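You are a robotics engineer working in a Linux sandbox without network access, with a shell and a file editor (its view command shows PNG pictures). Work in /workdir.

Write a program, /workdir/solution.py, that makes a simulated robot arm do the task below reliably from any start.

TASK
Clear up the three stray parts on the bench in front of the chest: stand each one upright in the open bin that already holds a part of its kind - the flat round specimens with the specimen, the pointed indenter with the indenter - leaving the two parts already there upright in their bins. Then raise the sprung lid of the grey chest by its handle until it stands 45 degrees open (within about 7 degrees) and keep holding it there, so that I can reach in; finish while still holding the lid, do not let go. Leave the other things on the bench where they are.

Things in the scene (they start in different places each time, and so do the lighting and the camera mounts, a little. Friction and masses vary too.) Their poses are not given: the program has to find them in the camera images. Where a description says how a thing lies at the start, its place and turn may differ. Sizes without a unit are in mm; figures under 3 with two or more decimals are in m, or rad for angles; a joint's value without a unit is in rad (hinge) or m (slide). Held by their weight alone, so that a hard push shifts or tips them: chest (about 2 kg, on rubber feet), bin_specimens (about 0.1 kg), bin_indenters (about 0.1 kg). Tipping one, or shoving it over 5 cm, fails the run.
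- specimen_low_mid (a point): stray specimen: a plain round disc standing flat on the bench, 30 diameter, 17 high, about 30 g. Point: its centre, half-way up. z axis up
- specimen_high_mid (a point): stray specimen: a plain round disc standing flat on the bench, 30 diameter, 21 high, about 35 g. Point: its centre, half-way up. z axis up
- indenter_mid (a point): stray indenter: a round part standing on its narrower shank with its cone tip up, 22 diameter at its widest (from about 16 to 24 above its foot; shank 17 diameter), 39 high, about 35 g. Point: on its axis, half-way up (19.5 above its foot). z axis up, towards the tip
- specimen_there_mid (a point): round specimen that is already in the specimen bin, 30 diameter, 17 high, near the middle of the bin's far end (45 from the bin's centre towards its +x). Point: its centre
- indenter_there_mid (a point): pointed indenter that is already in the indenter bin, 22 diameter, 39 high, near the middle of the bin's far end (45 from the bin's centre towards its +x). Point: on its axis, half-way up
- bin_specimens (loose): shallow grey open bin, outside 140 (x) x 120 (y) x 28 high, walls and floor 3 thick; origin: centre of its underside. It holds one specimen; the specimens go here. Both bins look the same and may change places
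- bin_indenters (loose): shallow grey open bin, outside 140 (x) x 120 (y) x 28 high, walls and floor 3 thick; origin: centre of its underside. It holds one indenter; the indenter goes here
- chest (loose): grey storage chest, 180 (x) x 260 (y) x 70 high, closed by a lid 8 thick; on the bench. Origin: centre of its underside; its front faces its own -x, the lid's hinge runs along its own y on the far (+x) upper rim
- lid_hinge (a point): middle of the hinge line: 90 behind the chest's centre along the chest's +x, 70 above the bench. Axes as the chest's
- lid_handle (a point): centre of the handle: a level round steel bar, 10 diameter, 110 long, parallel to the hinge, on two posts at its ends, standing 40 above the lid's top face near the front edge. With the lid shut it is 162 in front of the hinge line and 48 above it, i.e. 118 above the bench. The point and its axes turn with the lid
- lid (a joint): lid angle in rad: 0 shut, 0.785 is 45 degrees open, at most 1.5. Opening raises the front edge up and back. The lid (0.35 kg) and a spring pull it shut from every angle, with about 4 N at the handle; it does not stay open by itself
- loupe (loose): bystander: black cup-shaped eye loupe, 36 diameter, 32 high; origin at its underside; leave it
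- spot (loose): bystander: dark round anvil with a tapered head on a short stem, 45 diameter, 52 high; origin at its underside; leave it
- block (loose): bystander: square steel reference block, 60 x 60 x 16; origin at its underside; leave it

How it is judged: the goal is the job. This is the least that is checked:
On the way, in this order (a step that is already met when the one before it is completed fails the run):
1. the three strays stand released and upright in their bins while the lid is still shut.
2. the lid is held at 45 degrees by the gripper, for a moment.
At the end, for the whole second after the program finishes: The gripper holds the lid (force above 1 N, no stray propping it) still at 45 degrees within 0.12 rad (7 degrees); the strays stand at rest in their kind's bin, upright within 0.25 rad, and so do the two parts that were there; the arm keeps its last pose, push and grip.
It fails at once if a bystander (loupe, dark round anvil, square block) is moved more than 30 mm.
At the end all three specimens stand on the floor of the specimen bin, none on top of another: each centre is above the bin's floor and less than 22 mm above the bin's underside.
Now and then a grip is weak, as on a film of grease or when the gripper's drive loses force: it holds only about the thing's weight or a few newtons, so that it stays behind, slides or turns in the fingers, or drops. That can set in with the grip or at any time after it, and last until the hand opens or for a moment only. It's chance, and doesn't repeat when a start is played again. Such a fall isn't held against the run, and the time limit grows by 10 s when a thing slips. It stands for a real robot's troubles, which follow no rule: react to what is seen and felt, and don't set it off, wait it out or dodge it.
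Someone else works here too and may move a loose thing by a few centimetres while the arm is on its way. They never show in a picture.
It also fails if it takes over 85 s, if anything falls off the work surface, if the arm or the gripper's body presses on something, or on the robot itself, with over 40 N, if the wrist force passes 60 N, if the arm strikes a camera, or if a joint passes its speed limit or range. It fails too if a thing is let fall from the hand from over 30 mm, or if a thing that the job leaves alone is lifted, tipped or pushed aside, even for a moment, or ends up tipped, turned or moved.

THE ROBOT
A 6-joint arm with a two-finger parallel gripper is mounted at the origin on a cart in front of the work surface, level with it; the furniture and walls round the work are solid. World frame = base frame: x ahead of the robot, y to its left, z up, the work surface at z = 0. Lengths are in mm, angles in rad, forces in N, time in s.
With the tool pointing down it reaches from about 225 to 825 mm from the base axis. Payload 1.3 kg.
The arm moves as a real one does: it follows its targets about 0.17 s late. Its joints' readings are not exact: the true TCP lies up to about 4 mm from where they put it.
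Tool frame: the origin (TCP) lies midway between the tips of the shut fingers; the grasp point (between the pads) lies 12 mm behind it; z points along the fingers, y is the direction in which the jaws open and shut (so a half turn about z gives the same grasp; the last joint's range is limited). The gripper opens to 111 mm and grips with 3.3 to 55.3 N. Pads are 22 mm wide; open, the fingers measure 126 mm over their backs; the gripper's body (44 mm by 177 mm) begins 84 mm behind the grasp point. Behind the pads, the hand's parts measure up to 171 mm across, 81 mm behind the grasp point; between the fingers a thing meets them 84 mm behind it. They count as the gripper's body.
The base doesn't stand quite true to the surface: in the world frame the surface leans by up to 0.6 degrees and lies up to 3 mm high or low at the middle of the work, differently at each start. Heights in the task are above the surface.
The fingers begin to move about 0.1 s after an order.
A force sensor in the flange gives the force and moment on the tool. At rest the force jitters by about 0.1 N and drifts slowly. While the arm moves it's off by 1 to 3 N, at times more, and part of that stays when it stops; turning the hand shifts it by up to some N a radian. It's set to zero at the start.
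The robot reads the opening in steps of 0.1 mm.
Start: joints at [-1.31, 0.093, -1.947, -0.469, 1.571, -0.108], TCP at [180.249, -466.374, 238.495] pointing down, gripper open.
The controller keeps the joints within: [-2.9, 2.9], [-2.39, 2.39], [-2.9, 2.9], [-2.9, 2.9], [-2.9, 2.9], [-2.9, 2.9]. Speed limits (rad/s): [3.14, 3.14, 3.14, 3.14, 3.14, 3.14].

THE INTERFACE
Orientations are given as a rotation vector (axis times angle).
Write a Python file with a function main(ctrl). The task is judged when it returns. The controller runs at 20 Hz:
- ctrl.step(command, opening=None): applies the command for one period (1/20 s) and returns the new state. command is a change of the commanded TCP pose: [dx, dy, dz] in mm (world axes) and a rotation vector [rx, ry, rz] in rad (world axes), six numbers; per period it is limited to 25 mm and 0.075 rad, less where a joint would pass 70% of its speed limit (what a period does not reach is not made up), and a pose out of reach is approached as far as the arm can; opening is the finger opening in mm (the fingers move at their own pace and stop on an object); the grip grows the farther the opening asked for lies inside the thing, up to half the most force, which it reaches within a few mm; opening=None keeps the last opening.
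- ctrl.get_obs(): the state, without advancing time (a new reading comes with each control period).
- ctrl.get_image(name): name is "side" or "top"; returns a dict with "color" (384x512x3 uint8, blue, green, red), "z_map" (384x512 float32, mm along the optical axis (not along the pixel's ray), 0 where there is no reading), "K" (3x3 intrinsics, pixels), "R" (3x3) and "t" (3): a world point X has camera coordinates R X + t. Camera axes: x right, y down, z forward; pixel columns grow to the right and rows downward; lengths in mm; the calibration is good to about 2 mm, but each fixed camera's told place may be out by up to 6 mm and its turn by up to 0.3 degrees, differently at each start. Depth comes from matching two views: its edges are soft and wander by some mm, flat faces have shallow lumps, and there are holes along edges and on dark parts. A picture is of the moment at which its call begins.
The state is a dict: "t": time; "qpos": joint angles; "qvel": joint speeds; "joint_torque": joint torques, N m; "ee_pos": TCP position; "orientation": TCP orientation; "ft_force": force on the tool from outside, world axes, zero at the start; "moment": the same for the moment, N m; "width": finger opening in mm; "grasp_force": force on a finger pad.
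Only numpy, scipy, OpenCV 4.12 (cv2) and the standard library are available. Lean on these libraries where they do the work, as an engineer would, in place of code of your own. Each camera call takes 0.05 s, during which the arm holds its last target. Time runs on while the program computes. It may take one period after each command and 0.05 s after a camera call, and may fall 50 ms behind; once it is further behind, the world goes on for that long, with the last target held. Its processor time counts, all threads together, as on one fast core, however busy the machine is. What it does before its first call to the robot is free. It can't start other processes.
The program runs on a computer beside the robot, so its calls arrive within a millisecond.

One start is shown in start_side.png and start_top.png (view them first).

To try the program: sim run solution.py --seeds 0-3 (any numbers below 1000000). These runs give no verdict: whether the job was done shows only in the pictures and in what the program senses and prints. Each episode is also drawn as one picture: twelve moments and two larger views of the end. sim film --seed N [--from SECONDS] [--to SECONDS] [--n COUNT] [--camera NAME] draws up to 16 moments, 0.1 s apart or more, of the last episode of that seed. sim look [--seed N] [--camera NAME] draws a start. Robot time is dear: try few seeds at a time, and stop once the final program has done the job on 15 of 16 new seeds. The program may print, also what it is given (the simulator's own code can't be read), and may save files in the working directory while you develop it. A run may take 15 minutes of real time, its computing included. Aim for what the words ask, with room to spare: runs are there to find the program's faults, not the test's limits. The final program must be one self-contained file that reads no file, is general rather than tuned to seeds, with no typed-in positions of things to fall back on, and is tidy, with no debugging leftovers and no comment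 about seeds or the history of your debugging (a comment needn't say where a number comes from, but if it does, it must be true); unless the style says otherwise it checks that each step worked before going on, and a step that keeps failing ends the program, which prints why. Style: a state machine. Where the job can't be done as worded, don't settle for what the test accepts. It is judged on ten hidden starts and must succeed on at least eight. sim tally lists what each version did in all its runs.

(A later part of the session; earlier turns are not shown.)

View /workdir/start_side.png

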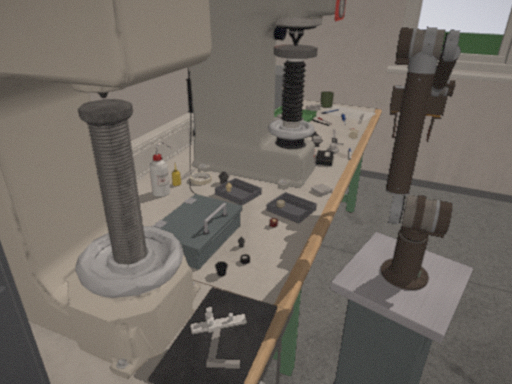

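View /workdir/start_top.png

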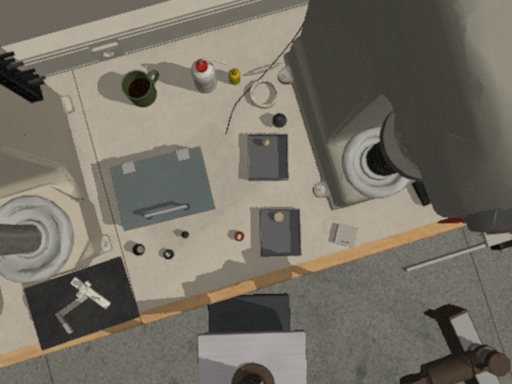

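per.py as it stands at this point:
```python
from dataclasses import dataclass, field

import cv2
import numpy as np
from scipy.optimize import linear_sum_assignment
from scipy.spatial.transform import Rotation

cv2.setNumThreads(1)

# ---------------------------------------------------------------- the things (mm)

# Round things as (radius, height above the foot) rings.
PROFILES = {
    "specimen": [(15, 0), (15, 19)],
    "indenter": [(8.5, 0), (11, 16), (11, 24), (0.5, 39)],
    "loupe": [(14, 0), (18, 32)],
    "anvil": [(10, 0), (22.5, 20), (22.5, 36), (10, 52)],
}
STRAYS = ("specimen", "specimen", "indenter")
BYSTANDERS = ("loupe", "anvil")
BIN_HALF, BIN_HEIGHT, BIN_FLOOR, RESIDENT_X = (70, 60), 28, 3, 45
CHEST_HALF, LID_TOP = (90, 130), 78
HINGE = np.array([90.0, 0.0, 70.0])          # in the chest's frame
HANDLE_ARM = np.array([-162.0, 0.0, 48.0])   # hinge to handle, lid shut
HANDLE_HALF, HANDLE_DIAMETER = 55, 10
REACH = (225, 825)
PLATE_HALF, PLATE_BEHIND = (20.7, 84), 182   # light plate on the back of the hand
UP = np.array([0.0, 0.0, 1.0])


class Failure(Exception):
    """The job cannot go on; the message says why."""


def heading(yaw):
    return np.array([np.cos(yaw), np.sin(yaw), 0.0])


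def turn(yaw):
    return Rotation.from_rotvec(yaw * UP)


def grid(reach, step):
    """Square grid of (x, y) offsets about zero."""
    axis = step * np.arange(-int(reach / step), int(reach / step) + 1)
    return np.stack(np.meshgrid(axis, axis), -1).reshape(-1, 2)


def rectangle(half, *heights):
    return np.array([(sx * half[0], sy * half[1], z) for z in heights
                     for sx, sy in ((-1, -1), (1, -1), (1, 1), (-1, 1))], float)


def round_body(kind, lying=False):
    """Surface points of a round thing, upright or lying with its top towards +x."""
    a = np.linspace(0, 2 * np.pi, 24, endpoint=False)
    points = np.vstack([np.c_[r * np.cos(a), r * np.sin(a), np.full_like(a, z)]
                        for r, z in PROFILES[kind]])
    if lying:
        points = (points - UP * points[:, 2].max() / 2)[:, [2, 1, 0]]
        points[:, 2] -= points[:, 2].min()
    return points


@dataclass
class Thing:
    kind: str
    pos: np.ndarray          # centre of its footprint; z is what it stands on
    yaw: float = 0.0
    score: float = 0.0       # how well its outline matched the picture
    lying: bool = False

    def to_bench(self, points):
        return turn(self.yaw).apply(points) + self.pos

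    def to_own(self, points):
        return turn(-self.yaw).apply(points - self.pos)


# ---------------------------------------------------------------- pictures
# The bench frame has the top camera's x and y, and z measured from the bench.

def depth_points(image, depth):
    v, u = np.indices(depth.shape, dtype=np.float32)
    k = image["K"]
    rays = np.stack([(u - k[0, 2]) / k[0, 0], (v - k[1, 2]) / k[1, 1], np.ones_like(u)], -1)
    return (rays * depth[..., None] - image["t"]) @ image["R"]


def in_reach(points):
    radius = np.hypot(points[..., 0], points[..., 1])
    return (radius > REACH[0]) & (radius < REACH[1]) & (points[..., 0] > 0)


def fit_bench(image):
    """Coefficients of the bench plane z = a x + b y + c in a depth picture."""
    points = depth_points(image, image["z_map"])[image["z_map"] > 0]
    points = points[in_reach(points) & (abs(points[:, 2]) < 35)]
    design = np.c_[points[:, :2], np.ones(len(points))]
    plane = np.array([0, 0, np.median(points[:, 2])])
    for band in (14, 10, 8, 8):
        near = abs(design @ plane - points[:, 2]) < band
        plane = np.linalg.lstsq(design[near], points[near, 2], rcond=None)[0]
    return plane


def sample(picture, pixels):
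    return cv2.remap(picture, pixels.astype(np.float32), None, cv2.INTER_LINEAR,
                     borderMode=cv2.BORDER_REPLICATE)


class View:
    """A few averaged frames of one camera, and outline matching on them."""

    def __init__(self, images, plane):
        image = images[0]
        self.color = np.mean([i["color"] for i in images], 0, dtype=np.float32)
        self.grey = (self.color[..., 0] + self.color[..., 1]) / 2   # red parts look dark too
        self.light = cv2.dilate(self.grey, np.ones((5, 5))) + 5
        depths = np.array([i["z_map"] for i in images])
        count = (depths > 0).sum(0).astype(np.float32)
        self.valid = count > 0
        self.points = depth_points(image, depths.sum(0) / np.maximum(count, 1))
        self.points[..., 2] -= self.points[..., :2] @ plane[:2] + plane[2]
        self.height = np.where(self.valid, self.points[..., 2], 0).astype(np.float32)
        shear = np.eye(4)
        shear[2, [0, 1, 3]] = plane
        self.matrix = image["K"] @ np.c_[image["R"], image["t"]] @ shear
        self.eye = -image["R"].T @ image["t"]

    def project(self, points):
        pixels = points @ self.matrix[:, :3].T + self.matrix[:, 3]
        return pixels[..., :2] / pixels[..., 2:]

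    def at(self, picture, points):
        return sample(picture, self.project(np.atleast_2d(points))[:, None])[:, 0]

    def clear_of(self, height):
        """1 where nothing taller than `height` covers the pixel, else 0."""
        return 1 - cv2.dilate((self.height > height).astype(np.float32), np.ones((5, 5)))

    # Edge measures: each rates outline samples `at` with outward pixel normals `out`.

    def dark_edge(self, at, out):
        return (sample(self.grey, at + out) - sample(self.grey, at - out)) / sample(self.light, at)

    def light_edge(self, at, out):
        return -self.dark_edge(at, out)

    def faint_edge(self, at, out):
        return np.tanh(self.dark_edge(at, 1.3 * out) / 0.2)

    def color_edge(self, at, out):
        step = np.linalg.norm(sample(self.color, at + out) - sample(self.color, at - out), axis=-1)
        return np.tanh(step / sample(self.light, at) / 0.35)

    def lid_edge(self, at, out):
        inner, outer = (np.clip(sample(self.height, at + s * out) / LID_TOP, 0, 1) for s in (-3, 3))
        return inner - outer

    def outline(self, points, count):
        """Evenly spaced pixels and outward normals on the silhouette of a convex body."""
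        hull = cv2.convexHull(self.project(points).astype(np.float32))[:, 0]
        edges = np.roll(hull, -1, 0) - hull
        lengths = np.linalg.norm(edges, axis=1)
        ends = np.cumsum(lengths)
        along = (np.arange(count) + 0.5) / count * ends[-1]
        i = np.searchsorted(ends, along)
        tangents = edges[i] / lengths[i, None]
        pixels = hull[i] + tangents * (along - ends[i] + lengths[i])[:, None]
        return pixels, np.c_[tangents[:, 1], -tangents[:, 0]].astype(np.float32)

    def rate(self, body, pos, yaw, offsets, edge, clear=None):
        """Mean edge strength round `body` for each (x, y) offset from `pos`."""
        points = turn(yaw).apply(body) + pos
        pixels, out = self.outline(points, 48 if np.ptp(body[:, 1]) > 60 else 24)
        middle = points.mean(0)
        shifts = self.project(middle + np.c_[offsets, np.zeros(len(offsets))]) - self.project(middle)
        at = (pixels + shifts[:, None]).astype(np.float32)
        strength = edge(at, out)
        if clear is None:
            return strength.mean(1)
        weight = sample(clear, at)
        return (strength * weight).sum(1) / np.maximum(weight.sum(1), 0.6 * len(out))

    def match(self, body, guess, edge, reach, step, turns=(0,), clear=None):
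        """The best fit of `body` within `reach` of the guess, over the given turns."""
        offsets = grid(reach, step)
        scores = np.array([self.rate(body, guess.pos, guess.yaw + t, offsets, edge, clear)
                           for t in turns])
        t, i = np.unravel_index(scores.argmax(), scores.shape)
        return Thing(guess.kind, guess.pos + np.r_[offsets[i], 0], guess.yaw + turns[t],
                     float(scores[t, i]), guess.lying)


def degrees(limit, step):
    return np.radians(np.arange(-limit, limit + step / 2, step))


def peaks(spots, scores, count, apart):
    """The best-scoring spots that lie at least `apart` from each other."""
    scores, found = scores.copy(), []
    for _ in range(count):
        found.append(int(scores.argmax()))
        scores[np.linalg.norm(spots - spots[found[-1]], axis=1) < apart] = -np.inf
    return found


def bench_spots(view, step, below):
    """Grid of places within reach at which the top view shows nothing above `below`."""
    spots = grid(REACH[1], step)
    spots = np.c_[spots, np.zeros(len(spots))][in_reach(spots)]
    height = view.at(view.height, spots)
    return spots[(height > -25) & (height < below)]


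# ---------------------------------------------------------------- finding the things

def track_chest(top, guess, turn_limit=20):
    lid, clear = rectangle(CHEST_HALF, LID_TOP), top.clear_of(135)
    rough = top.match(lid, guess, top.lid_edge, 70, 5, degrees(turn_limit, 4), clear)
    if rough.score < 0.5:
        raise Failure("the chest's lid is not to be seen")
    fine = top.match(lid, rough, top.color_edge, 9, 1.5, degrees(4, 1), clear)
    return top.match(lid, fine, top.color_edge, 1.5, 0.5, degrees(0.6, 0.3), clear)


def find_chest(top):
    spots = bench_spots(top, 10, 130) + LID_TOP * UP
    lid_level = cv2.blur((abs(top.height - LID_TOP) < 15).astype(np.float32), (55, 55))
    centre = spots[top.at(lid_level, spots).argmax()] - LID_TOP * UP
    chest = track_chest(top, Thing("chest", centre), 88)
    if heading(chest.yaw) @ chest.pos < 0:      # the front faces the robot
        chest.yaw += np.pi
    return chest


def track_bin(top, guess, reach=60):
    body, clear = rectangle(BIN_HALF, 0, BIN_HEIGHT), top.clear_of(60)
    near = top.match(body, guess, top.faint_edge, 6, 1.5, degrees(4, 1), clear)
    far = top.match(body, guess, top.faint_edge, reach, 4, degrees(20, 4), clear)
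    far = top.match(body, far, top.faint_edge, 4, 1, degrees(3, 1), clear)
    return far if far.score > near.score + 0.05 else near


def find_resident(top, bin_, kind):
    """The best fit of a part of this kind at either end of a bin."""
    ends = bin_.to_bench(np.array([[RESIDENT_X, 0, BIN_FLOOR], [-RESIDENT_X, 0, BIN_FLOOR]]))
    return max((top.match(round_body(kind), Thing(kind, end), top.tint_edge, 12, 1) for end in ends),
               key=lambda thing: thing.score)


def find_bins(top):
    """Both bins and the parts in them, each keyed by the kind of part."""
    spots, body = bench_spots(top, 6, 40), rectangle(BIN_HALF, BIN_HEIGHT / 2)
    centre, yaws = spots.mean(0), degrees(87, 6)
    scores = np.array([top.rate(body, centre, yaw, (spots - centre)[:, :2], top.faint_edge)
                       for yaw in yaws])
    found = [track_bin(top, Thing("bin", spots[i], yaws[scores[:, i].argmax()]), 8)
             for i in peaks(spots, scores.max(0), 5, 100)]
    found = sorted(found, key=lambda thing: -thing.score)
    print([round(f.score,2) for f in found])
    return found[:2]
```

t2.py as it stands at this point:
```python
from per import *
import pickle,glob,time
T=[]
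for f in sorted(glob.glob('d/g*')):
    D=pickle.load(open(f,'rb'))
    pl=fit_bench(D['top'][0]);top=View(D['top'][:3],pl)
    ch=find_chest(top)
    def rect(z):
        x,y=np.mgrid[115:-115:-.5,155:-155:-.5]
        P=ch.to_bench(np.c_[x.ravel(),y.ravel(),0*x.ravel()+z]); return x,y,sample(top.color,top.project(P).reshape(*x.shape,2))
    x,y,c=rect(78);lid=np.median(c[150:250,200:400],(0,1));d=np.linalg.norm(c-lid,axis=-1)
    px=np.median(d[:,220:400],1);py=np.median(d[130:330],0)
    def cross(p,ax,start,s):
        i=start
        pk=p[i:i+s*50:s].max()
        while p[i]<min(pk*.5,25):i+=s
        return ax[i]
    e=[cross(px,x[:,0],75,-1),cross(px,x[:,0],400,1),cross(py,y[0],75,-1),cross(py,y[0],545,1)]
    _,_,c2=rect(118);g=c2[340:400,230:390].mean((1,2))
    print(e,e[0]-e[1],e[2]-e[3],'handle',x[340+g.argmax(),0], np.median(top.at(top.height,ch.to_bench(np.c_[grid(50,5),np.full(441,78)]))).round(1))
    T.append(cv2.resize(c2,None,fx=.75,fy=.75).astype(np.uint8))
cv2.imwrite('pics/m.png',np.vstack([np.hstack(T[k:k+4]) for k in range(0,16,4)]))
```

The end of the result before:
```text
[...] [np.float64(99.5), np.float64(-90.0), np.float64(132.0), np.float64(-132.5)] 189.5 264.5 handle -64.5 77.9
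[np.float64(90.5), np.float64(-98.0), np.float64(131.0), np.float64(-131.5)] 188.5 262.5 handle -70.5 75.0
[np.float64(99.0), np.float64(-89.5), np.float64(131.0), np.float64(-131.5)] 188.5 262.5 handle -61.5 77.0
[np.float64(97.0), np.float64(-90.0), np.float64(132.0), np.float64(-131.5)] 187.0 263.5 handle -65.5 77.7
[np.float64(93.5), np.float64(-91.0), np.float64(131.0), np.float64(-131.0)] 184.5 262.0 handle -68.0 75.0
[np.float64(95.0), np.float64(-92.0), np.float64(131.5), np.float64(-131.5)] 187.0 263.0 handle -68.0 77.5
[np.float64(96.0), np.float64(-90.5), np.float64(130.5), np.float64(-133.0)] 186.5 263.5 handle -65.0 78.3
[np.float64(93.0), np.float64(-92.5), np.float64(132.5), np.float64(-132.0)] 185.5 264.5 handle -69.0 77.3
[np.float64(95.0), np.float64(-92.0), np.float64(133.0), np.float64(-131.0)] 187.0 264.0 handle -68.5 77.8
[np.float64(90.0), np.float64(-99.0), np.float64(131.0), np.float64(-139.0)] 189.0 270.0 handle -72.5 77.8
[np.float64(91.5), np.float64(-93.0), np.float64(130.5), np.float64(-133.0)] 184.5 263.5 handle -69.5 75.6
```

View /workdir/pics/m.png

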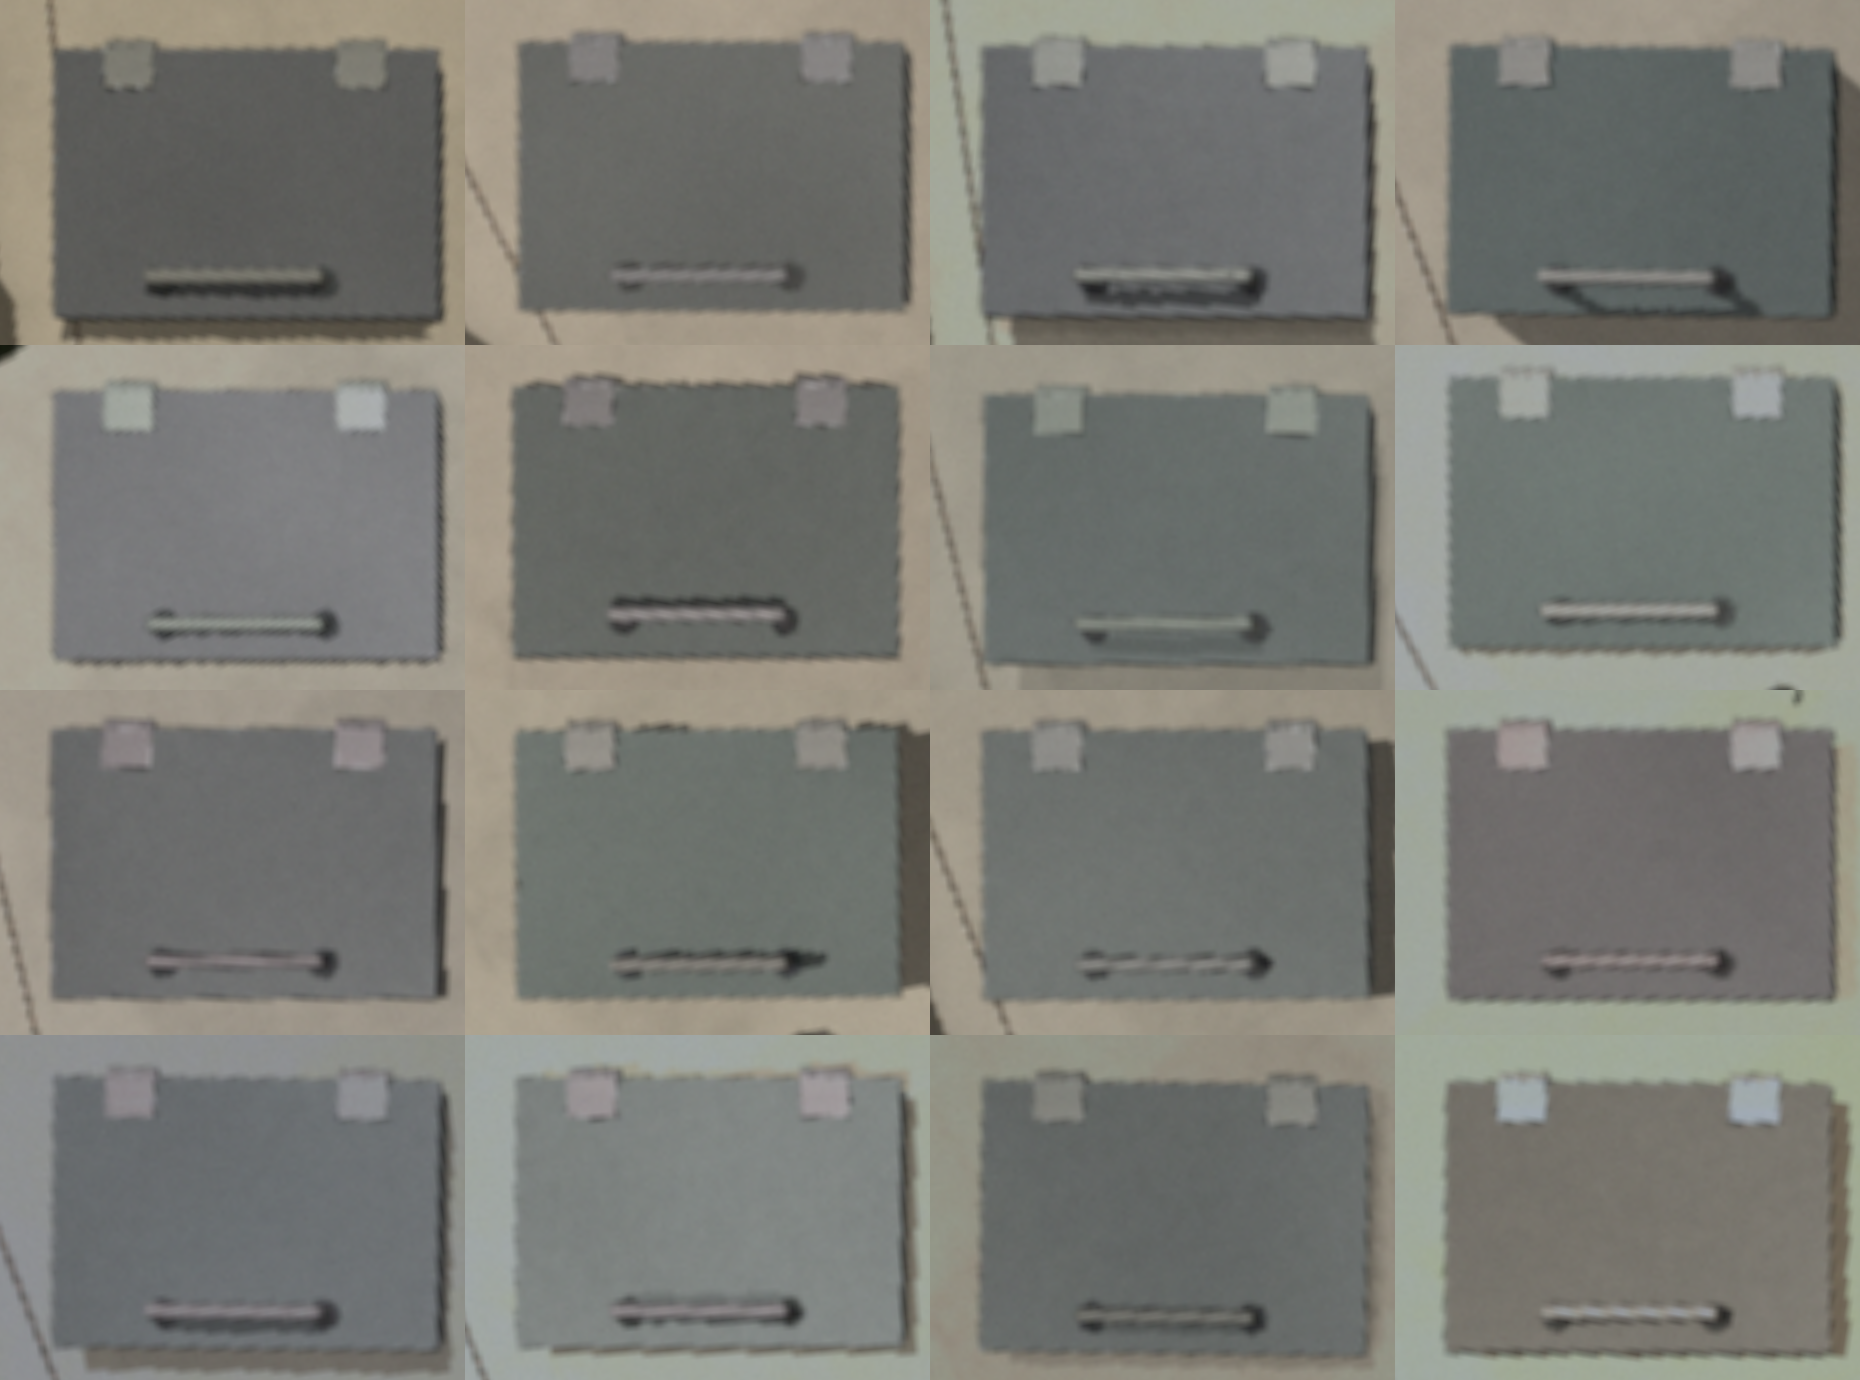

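```bash
cd /workdir; python3 - <<'E'
s=open('per.py').read()
a=s.index("def track_chest"); b=s.index("def find_chest")
s=s[:a]+'''def track_chest(top, guess, turn_limit=20):
    """The chest near a guess: from depth first, then its outline, then its handle."""
    clear = top.clear_of(150)
    chest = top.match(rectangle(CHEST_HALF, LID_TOP), guess, top.lid_edge, 70, 5,
                      degrees(turn_limit, 4), clear)
    if chest.score < 0.5:
        raise Failure("the chest's lid is not to be seen")
    if heading(chest.yaw) @ chest.pos < 0:      # the front faces the robot
        chest.yaw += np.pi
    body = rectangle(CHEST_HALF, 0, LID_TOP)
    chest = top.match(body, chest, top.faint_edge, 9, 1.5, degrees(4, 1), clear)
    chest = top.match(body, chest, top.dark_edge, 2, 0.5, degrees(1, 0.5), clear)
    bar = rectangle((4, HANDLE_HALF - 10), 0) + HINGE + HANDLE_ARM
    slides = np.outer(np.arange(-8, 8.1, 0.5), heading(chest.yaw))
    scores = top.rate(bar, chest.pos, chest.yaw, slides[:, :2], top.light_edge, clear)
    print('handle',(scores.argmax()-16)/2,scores.max().round(2))
    if scores.max() > 0.05:
        chest.pos = chest.pos + slides[scores.argmax()]
    return chest


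'''+s[b:]
s=s.replace('''    chest = track_chest(top, Thing("chest", centre), 88)
    if heading(chest.yaw) @ chest.pos < 0:      # the front faces the robot
        chest.yaw += np.pi
    return chest
''','''    return track_chest(top, Thing("chest", centre), 88)
''')
a=s.index("    def color_edge"); b=s.index("    def lid_edge")
s=s[:a]+'''    def tint_edge(self, at, out):
        return np.tanh((sample(self.tint, at - out) - sample(self.tint, at + out)) / 0.15)

'''+s[b:]
s=s.replace('''        depths = np.array''','''        self.tint = (self.color[..., 1:].mean(-1) - self.color[..., 0]) / self.light   # yellowness
        depths = np.array''')
s=s.replace("    print([round(f.score,2) for f in found])\n","")
s+='''

def inside(box, half, points, margin=0):
    return (abs(box.to_own(points)[..., :2]) < np.add(half, margin)).all(-1)
'''
open('per.py','w').write(s)
E
cat > t3.py <<'E'
from per import *
import pickle,glob,time
np.set_printoptions(precision=2,suppress=True,linewidth=200)
for f in sorted(glob.glob('d/g*')):
    D=pickle.load(open(f,'rb'))
    pl=fit_bench(D['top'][0]);top=View(D['top'][:3],pl);side=View(D['side'][:3],pl)
    print(f,end=' ')
    ch=find_chest(top);bs=find_bins(top);t=time.process_time()
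    spots=bench_spots(top,3,60)
    for b,h in ((ch,CHEST_HALF),(bs[0],BIN_HALF),(bs[1],BIN_HALF)): spots=spots[~inside(b,h,spots,5)]
    c=spots.mean(0)
    def big(k):
        return np.concatenate([top.rate(round_body(k),c,0,(p-c)[:,:2],top.dark_edge) for p in np.array_split(spots,4)])
    sc=np.max([big(k) for k in PROFILES],0)
    t1=time.process_time()
    for i in peaks(spots,sc,7,40):
        F=[top.match(round_body(k),Thing(k,spots[i]),top.dark_edge,5,.5) for k in PROFILES]
        S=[side.match(round_body(x.kind),x,side.dark_edge,18,1.5) for x in F]
        a=np.array([x.score for x in F]);b=np.array([x.score for x in S]);k=(a+b).argmax()
        print('   ',F[k].pos[:2],a,b,F[k].kind,(S[k].pos-F[k].pos)[:2],np.sort(a+b)[::-1][:2])
print(t1-t)
E
export OMP_NUM_THREADS=1; python3 t3.py
```

```text
d/g0_911493.pkl handle 3.5 0.28
Traceback (most recent call last):
  File "/workdir/t3.py", line 9, in <module>
    spots=bench_spots(top,3,60)
  File "/workdir/per.py", line 213, in bench_spots
    height = view.at(view.height, spots)
  File "/workdir/per.py", line 137, in at
    return sample(picture, self.project(np.atleast_2d(points))[:, None])[:, 0]
           ~~~~~~^^^^^^^^^^^^^^^^^^^^^^^^^^^^^^^^^^^^^^^^^^^^^^^^^^^^^^^
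  File "/workdir/per.py", line 108, in sample
    return cv2.remap(picture, pixels.astype(np.float32), None, cv2.INTER_LINEAR,
           ~~~~~~~~~^^^^^^^^^^^^^^^^^^^^^^^^^^^^^^^^^^^^^^^^^^^^^^^^^^^^^^^^^^^^
cv2.error: OpenCV(4.12.0) /io/opencv/modules/imgproc/src/imgwarp.cpp:1713: error: (-215:Assertion failed) dst.cols < SHRT_MAX && dst.rows < SHRT_MAX && src.cols < SHRT_MAX && src.rows < SHRT_MAX in function 'remap'
```

```bash
cd /workdir; python3 - <<'E'
s=open('per.py').read()
a=s.index("def sample"); b=s.index("class View")
s=s[:a]+'''def sample(picture, pixels):
    """Interpolated values of a one-channel picture at an array of (column, row) pixels."""
    count = pixels.size // 2
    rows = np.zeros((count // 256 + 1, 256, 2), np.float32)    # remap limits the map's sides
    rows.reshape(-1, 2)[:count] = pixels.reshape(-1, 2)
    values = cv2.remap(picture, rows, None, cv2.INTER_LINEAR, borderMode=cv2.BORDER_REPLICATE)
    return values.ravel()[:count].reshape(pixels.shape[:-1])


'''+s[b:]
s=s.replace("self.project(np.atleast_2d(points))[:, None])[:, 0]","self.project(points))")
open('per.py','w').write(s)
E
export OMP_NUM_THREADS=1; python3 t3.py
```

```text
d/g0_911493.pkl handle 3.5 0.28
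    [416.5 251.5] [0.58 0.21 0.38 0.19] [0.48 0.36 0.27 0.17] specimen [ 0.  -7.5] [1.06 0.65]
    [448.   47.5] [0.29 0.56 0.19 0.06] [0.27 0.46 0.2  0.14] indenter [ 1.5 -9. ] [1.03 0.56]
    [493.5 140.5] [0.57 0.19 0.38 0.18] [0.46 0.34 0.27 0.12] specimen [  3. -12.] [1.03 0.65]
    [444. 325.] [0.34 0.19 0.54 0.22] [0.45 0.34 0.42 0.27] loupe [-1.5 -4.5] [0.95 0.8 ]
    [734.5 -75. ] [0.19 0.14 0.31 0.45] [0.36 0.23 0.37 0.37] anvil [-7.5  0. ] [0.82 0.68]
    [ 177.5 -520.5] [0.19 0.37 0.17 0.06] [0.19 0.19 0.17 0.12] indenter [-13.5  18. ] [0.56 0.39]
    [294.5 652. ] [0.26 0.28 0.13 0.02] [0.15 0.16 0.15 0.1 ] indenter [-15.   3.] [0.44 0.41]
d/g10_265801.pkl handle 5.5 0.2
    [777. -31.] [0.19 0.15 0.3  0.46] [0.29 0.19 0.29 0.3 ] anvil [-12.  18.] [0.76 0.58]
    [526.  -65.5] [0.5  0.17 0.33 0.14] [0.35 0.25 0.2  0.11] specimen [-7.5 15. ] [0.85 0.54]
    [415.5 193.5] [0.21 0.49 0.15 0.04] [0.18 0.27 0.12 0.06] indenter [-7.5 13.5] [0.76 0.4 ]
    [469. 277.] [0.49 0.16 0.35 0.15] [0.37 0.22 0.19 0.07] specimen [-4.5 10.5] [0.86 0.54]
    [412. 336.] [0.3  0.15 0.46 0.22] [0.31 0.2  0.36 0.13] loupe [-9.  13.5] [0.82 0.61]
    [ 375. -707.] [0.16 0.38 0.13 0.05] [0.   0.01 0.01 0.01] indenter [18.  10.5] [0.39 0.16]
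    [ 188.5 -523. ] [0.19 0.33 0.17 0.08] [0.12 0.11 0.12 0.08] indenter [-18.  12.] [0.44 0.31]
d/g11_266234.pkl handle 5.5 0.21
    [440.   45.5] [0.58 0.19 0.36 0.16] [0.44 0.16 0.25 0.07] specimen [-15.  18.] [1.03 0.61]
    [349.  309.5] [0.3  0.56 0.2  0.07] [0.26 0.42 0.16 0.07] indenter [-15.   13.5] [0.98 0.57]
    [496.   88.5] [0.53 0.19 0.39 0.19] [0.43 0.19 0.25 0.16] specimen [-13.5  16.5] [0.95 0.64]
    [745.  -83.5] [0.17 0.19 0.34 0.46] [0.3  0.19 0.37 0.18] loupe [-18.  18.] [0.71 0.65]
    [439.5 351. ] [0.35 0.25 0.49 0.29] [0.39 0.26 0.41 0.16] loupe [-16.5  15. ] [0.9  0.73]
    [ 194.5 -526. ] [0.28 0.37 0.26 0.13] [0.11 0.11 0.09 0.07] indenter [-18.  15.] [0.48 0.39]
    [ 580.  -508.5] [0.12 0.25 0.13 0.06] [0.27 0.23 0.24 0.24] indenter [-7.5 18. ] [0.48 0.39]
d/g12_266954.pkl handle 6.0 0.24
    [415.  84.] [0.24 0.54 0.18 0.07] [0.18 0.31 0.17 0.17] indenter [13.5  9. ] [0.85 0.42]
    [394. 318.] [0.45 0.18 0.54 0.24] [0.3  0.22 0.38 0.18] loupe [13.5  7.5] [0.92 0.75]
    [436.5  23.5] [0.54 0.22 0.33 0.21] [0.31 0.24 0.12 0.1 ] specimen [15.   7.5] [0.86 0.46]
    [412.  238.5] [0.53 0.17 0.36 0.19] [0.36 0.21 0.18 0.1 ] specimen [15.  6.] [0.88 0.53]
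    [738.5 -42.5] [0.21 0.17 0.32 0.44] [0.2  0.17 0.25 0.27] anvil [13.5 12. ] [0.71 0.57]
    [ 516. -533.] [0.13 0.2  0.12 0.07] [0.2  0.19 0.23 0.18] indenter [16.5  3. ] [0.39 0.35]
    [ 567.  -510.5] [0.22 0.31 0.16 0.07] [0.23 0.21 0.21 0.21] indenter [16.5  4.5] [0.52 0.44]
d/g13_278816.pkl handle 8.0 0.19
    [516.5 238. ] [0.58 0.24 0.35 0.16] [0.45 0.35 0.24 0.16] specimen [-4.5  6. ] [1.03 0.59]
    [455.5  31.5] [0.25 0.61 0.16 0.05] [0.29 0.49 0.2  0.15] indenter [-1.5  4.5] [1.11 0.55]
    [409.5 341.5] [0.61 0.19 0.37 0.16] [0.51 0.35 0.29 0.17] specimen [-3.  3.] [1.11 0.66]
    [296.5 310. ] [0.4  0.23 0.57 0.22] [0.47 0.29 0.46 0.24] loupe [-6.  6.] [1.03 0.87]
    [771.5 -46.5] [0.18 0.14 0.35 0.49] [0.33 0.23 0.29 0.24] anvil [-4.5 10.5] [0.73 0.64]
    [ 378.5 -695. ] [0.17 0.41 0.13 0.04] [0.01 0.01 0.01 0.01] indenter [4.5 0. ] [0.41 0.18]
    [ 195. -517.] [0.23 0.4  0.18 0.07] [0.2  0.18 0.17 0.13] indenter [-18.  15.] [0.58 0.42]
d/g14_279106.pkl handle -0.5 0.33
    [507. 146.] [0.28 0.56 0.19 0.05] [0.3  0.44 0.18 0.12] indenter [ 4.5 -3. ] [1.   0.58]
    [744.   -6.5] [0.18 0.17 0.32 0.5 ] [0.23 0.21 0.37 0.28] anvil [-1.5  1.5] [0.77 0.69]
    [374.5 219. ] [0.54 0.18 0.43 0.19] [0.48 0.32 0.28 0.16] specimen [ 7.5 -6. ] [1.02 0.71]
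    [431.  31.] [0.56 0.18 0.38 0.19] [0.45 0.37 0.27 0.15] specimen [ 4.5 -3. ] [1.01 0.65]
    [453.5 309. ] [0.34 0.1  0.51 0.3 ] [0.46 0.33 0.43 0.26] loupe [ 4.5 -1.5] [0.94 0.8 ]
    [ 194. -521.] [0.19 0.36 0.13 0.08] [0.13 0.13 0.12 0.11] indenter [-18. -18.] [0.49 0.32]
    [ 574. -505.] [0.14 0.25 0.1  0.11] [0.28 0.25 0.27 0.28] indenter [10.5 -9. ] [0.5  0.42]
d/g15_280572.pkl handle 2.5 0.16
    [444.  -3.] [0.25 0.5  0.15 0.04] [0.3  0.48 0.19 0.15] indenter [-13.5   6. ] [0.97 0.55]
    [472. 140.] [0.5  0.15 0.34 0.15] [0.46 0.37 0.28 0.18] specimen [-13.5   4.5] [0.96 0.62]
    [773.5  18. ] [0.17 0.06 0.26 0.45] [0.35 0.23 0.35 0.31] anvil [-18.   10.5] [0.76 0.62]
    [483.5 235.5] [0.47 0.16 0.37 0.16] [0.5  0.34 0.29 0.15] specimen [-12.    1.5] [0.97 0.65]
    [388. 312.] [0.26 0.07 0.46 0.25] [0.45 0.28 0.48 0.22] loupe [-15.   6.] [0.94 0.71]
    [ 363. -704.] [0.1  0.32 0.1  0.03] [0.01 0.01 0.01 0.  ] indenter [-18.  -9.] [0.33 0.11]
    [ 188.5 -524. ] [0.2  0.31 0.13 0.08] [0.1  0.11 0.14 0.06] indenter [-18. -18.] [0.42 0.3 ]
d/g16_282776.pkl handle 8.0 0.25
    [477. 174.] [0.2  0.51 0.14 0.03] [0.22 0.39 0.18 0.14] indenter [-10.5   9. ] [0.91 0.42]
    [513.5 -11.5] [0.49 0.18 0.32 0.14] [0.48 0.37 0.28 0.13] specimen [-9.   7.5] [0.97 0.6 ]
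    [358. 269.] [0.49 0.16 0.31 0.14] [0.5  0.32 0.29 0.17] specimen [-7.5  6. ] [0.99 0.6 ]
    [409.5 330.5] [0.32 0.13 0.49 0.21] [0.46 0.3  0.46 0.19] loupe [-10.5   9. ] [0.95 0.78]
    [776.5 -15. ] [0.14 0.1  0.27 0.41] [0.28 0.25 0.36 0.28] anvil [-15.   10.5] [0.69 0.63]
    [ 386.5 -711.5] [0.19 0.41 0.15 0.08] [0.01 0.01 0.01 0.01] indenter [-9.  16.5] [0.42 0.2 ]
    [ 192. -527.] [0.17 0.3  0.14 0.07] [0.08 0.08 0.09 0.08] indenter [-18. -18.] [0.38 0.26]
d/g1_911527.pkl handle 3.5 0.09
    [369.5 201.5] [0.61 0.21 0.36 0.16] [0.48 0.37 0.29 0.17] specimen [1.5 3. ] [1.1  0.65]
    [402.5 263. ] [0.26 0.59 0.18 0.06] [0.28 0.47 0.16 0.13] indenter [1.5 4.5] [1.06 0.54]
    [534. -29.] [0.56 0.19 0.33 0.14] [0.51 0.37 0.27 0.15] specimen [ 4.5 -1.5] [1.07 0.59]
    [ 786. -118.] [0.2  0.15 0.32 0.54] [0.36 0.25 0.38 0.32] anvil [1.5 1.5] [0.85 0.69]
    [369.5 320.5] [0.3  0.14 0.52 0.29] [0.44 0.28 0.49 0.23] loupe [0. 9.] [1.01 0.74]
    [ 192.5 -530.5] [0.22 0.34 0.18 0.06] [0.15 0.16 0.15 0.13] indenter [-1.5  3. ] [0.5  0.37]
    [  -2.  -437.5] [0.14 0.21 0.16 0.08] [0.11 0.11 0.06 0.17] indenter [ 3. 18.] [0.32 0.25]
d/g2_911611.pkl handle 6.5 0.19
    [435.5 332.5] [0.53 0.2  0.38 0.17] [0.42 0.14 0.15 0.03] specimen [-12.  18.] [0.94 0.53]
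    [414. 143.] [0.31 0.55 0.18 0.07] [0.26 0.29 0.15 0.1 ] indenter [-10.5  18. ] [0.85 0.58]
    [399.5 237. ] [0.33 0.2  0.49 0.31] [0.43 0.3  0.38 0.12] loupe [-9. 18.] [0.87 0.76]
    [429.5   9. ] [0.47 0.15 0.38 0.18] [0.42 0.07 0.18 0.04] specimen [-9. 18.] [0.89 0.55]
    [749. -40.] [0.2  0.15 0.34 0.44] [0.21 0.22 0.36 0.21] loupe [-10.5  18. ] [0.7  0.65]
    [ 385. -704.] [0.18 0.4  0.14 0.04] [0.01 0.01 0.01 0.  ] indenter [ 18.  -16.5] [0.41 0.18]
    [ 197.5 -519.5] [0.18 0.35 0.15 0.06] [0.11 0.17 0.11 0.1 ] indenter [-12. -18.] [0.52 0.29]
d/g3_911770.pkl handle 6.0 0.11
    [432. 100.] [0.3  0.55 0.19 0.05] [0.27 0.45 0.18 0.17] indenter [-18.  18.] [1.   0.57]
    [361.5 310. ] [0.6  0.2  0.41 0.17] [0.45 0.37 0.27 0.15] specimen [-16.5  15. ] [1.05 0.69]
    [442.  41.] [0.55 0.17 0.37 0.15] [0.48 0.37 0.2  0.14] specimen [-15.   16.5] [1.04 0.57]
    [780.5 -46. ] [0.19 0.08 0.32 0.5 ] [0.21 0.2  0.33 0.22] anvil [-18.  18.] [0.72 0.65]
    [435.  299.5] [0.27 0.19 0.47 0.33] [0.45 0.3  0.46 0.12] loupe [-18.   16.5] [0.92 0.73]
    [ 525.5 -534. ] [0.24 0.32 0.16 0.11] [0.25 0.26 0.26 0.14] indenter [-12.  18.] [0.58 0.49]
    [ 366.5 -740. ] [0.15 0.38 0.15 0.09] [0.04 0.06 0.04 0.02] indenter [-18. -18.] [0.44 0.19]
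d/g5_256017.pkl handle 4.0 0.18
    [489.5 347.5] [0.24 0.59 0.17 0.06] [0.28 0.48 0.17 0.15] indenter [ 1.5 -1.5] [1.08 0.53]
    [396.5 209. ] [0.58 0.19 0.39 0.17] [0.51 0.33 0.3  0.18] specimen [ 3.  -4.5] [1.09 0.69]
    [418. 299.] [0.35 0.16 0.55 0.26] [0.47 0.32 0.47 0.27] loupe [0. 0.] [1.03 0.83]
    [421.   29.5] [0.58 0.21 0.35 0.16] [0.48 0.4  0.29 0.17] specimen [ 1.5 -3. ] [1.06 0.65]
    [771.   -8.5] [0.21 0.16 0.33 0.5 ] [0.07 0.07 0.15 0.13] anvil [ 4.5 -1.5] [0.64 0.47]
    [ 387. -710.] [0.19 0.44 0.14 0.05] [0.01 0.01 0.01 0.01] indenter [-7.5 18. ] [0.44 0.19]
    [ 191. -530.] [0.21 0.39 0.2  0.08] [0.15 0.11 0.16 0.15] indenter [-18.   13.5] [0.5  0.36]
d/g6_256057.pkl handle -7.0 0.22
    [446.5 172. ] [0.5  0.17 0.36 0.14] [0.47 0.37 0.27 0.16] specimen [1.5 4.5] [0.97 0.63]
    [459.5  20. ] [0.47 0.16 0.32 0.14] [0.51 0.38 0.3  0.17] specimen [1.5 1.5] [0.98 0.61]
    [416.  307.5] [0.29 0.19 0.47 0.24] [0.47 0.31 0.46 0.26] loupe [0.  7.5] [0.93 0.76]
    [556.  10.] [0.25 0.47 0.15 0.04] [0.29 0.43 0.16 0.14] indenter [-1.5  7.5] [0.9  0.54]
    [761. -15.] [0.15 0.1  0.27 0.41] [0.32 0.22 0.35 0.32] anvil [-3.   7.5] [0.72 0.62]
    [ 381.5 -698. ] [0.18 0.37 0.16 0.06] [0.01 0.01 0.01 0.01] indenter [ -1.5 -12. ] [0.38 0.18]
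    [ 188.5 -525. ] [0.18 0.32 0.16 0.06] [0.11 0.15 0.12 0.09] indenter [ -6.  -10.5] [0.47 0.29]
d/g7_256215.pkl handle -2.5 0.13
    [419.5  19.5] [0.26 0.6  0.16 0.04] [0.27 0.44 0.17 0.13] indenter [1.5 4.5] [1.04 0.53]
    [420.  116.5] [0.57 0.18 0.37 0.16] [0.45 0.32 0.27 0.15] specimen [3.  1.5] [1.02 0.64]
    [409.  235.5] [0.59 0.16 0.37 0.17] [0.4  0.31 0.24 0.15] specimen [0.  1.5] [0.99 0.61]
    [754. -34.] [0.2  0.21 0.33 0.51] [0.32 0.21 0.34 0.31] anvil [-1.5  9. ] [0.82 0.67]
    [407.5 357.5] [0.33 0.18 0.49 0.27] [0.38 0.25 0.44 0.22] loupe [0. 3.] [0.93 0.71]
    [ 175.  -526.5] [0.23 0.41 0.21 0.09] [0.1  0.13 0.09 0.1 ] indenter [ 1.5 13.5] [0.54 0.33]
    [373. 390.] [0.23 0.29 0.17 0.05] [0.15 0.14 0.1  0.11] indenter [-16.5  18. ] [0.43 0.37]
d/g8_258037.pkl handle 6.5 0.14
    [405.5 204. ] [0.25 0.62 0.17 0.05] [0.3  0.49 0.18 0.15] indenter [0.  4.5] [1.11 0.55]
    [429.   53.5] [0.58 0.18 0.36 0.16] [0.5  0.36 0.23 0.12] specimen [ 3.  -1.5] [1.09 0.59]
    [437.  124.5] [0.6  0.22 0.35 0.15] [0.48 0.38 0.28 0.16] specimen [1.5 1.5] [1.08 0.63]
    [773.5 -90. ] [0.19 0.12 0.32 0.53] [0.39 0.27 0.4  0.34] anvil [-4.5  9. ] [0.87 0.71]
    [425.5 332.5] [0.32 0.13 0.55 0.28] [0.45 0.3  0.5  0.24] loupe [-1.5  6. ] [1.05 0.77]
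    [ 526.5 -535.5] [0.19 0.28 0.14 0.06] [0.26 0.22 0.28 0.22] indenter [ 4.5 -9. ] [0.51 0.46]
    [377.5 387. ] [0.21 0.29 0.18 0.08] [0.18 0.13 0.04 0.06] indenter [-18.  18.] [0.43 0.38]
d/g9_265488.pkl handle 3.5 0.28
    [413.  150.5] [0.28 0.58 0.18 0.05] [0.25 0.42 0.15 0.13] indenter [-3. -3.] [1.   0.53]
    [489.   95.5] [0.53 0.17 0.38 0.16] [0.42 0.3  0.24 0.14] specimen [ 0.  -4.5] [0.95 0.62]
    [364. 244.] [0.59 0.23 0.39 0.17] [0.43 0.32 0.24 0.13] specimen [-3. -3.] [1.02 0.63]
    [758.  -65.5] [0.2  0.13 0.33 0.53] [0.28 0.18 0.33 0.33] anvil [-4.5  1.5] [0.86 0.66]
    [399. 298.] [0.31 0.15 0.53 0.3 ] [0.36 0.23 0.44 0.22] loupe [-4.5 -1.5] [0.96 0.66]
    [ 190.5 -531.5] [0.21 0.42 0.17 0.05] [0.11 0.07 0.15 0.06] indenter [-10.5  18. ] [0.49 0.32]
    [   2. -445.] [0.14 0.24 0.15 0.08] [0.08 0.11 0.15 0.16] indenter [  9. -18.] [0.35 0.3 ]
0.1684597989999972
```

```bash
cd /workdir; sed -i 's/np.arange(-8, 8.1, 0.5)/np.arange(-12, 12.1, 0.5)/; s/scores.argmax()-16/scores.argmax()-24/' per.py; cat > t2.py <<'E'
from per import *
import pickle,glob,time
T=[]
for f in sorted(glob.glob('d/g*')):
    D=pickle.load(open(f,'rb'))
    pl=fit_bench(D['top'][0]);top=View(D['top'][:3],pl)
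    ch=find_chest(top)
    x,y=np.mgrid[115:-115:-.6,155:-155:-.7]
    P=ch.to_bench(np.c_[x.ravel(),y.ravel(),0*x.ravel()+118]);c=cv2.remap(top.color,top.project(P).reshape(*x.shape,2).astype(np.float32),None,2).clip(0,255).astype(np.uint8)
    r=int((115+72)/.6);c[r,:120]=(0,0,255);c[r,330:]=(0,0,255)
    T.append(c[200:])
cv2.imwrite('pics/m.png',np.vstack([np.hstack(T[k:k+4]) for k in range(0,16,4)]))
E
export OMP_NUM_THREADS=1; python3 t2.py
```

View /workdir/pics/m.png

```text
handle 3.5 0.28
handle 5.5 0.2
handle 5.5 0.21
handle 6.0 0.24
handle 8.5 0.2
handle -0.5 0.33
handle 2.5 0.16
handle 9.0 0.28
handle 3.5 0.09
handle 6.5 0.19
handle 6.0 0.11
handle 4.0 0.18
handle -7.0 0.22
handle 11.0 0.18
handle 6.5 0.14
handle 3.5 0.28
```

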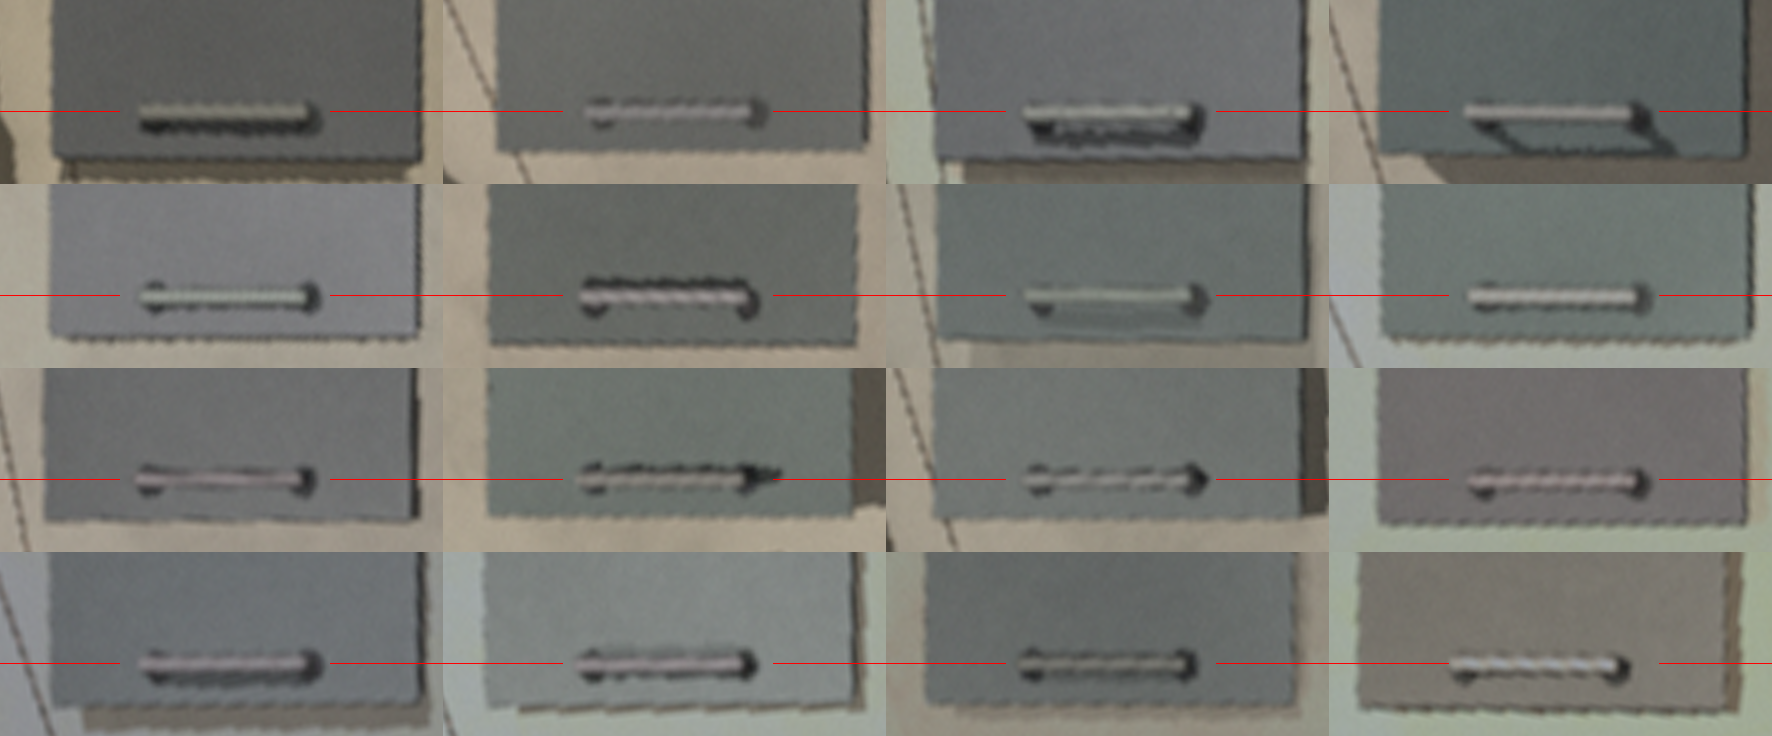

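```bash
cd /workdir; cat > k.py <<'E'
import pickle,numpy as np
from scipy.spatial.transform import Rotation as Rot
L,I=pickle.load(open('d/probe.pkl','rb'))
A=[];b=[]
for l in L:
    q=l['qpos'];R=Rot.from_rotvec([0,0,q[0]]).as_matrix();z=Rot.from_rotvec(l['orientation']).as_matrix()[:,2]
    u=lambda a:R@np.array([np.sin(a),0,np.cos(a)])
    A.append(np.c_[[0,0,1],R[:,1],u(q[1]),u(q[1]-q[2]),u(q[1]-q[2]+q[3]),z]);b.append(l['ee_pos'])
x,*_=np.linalg.lstsq(np.vstack(A),np.concatenate(b),rcond=None);print(x,abs(np.vstack(A)@x-np.concatenate(b)).max())
E
python3 k.py
```

```text
[206.05  53.7  410.59 337.32 158.19 223.85] 3.979039320256561e-13
```

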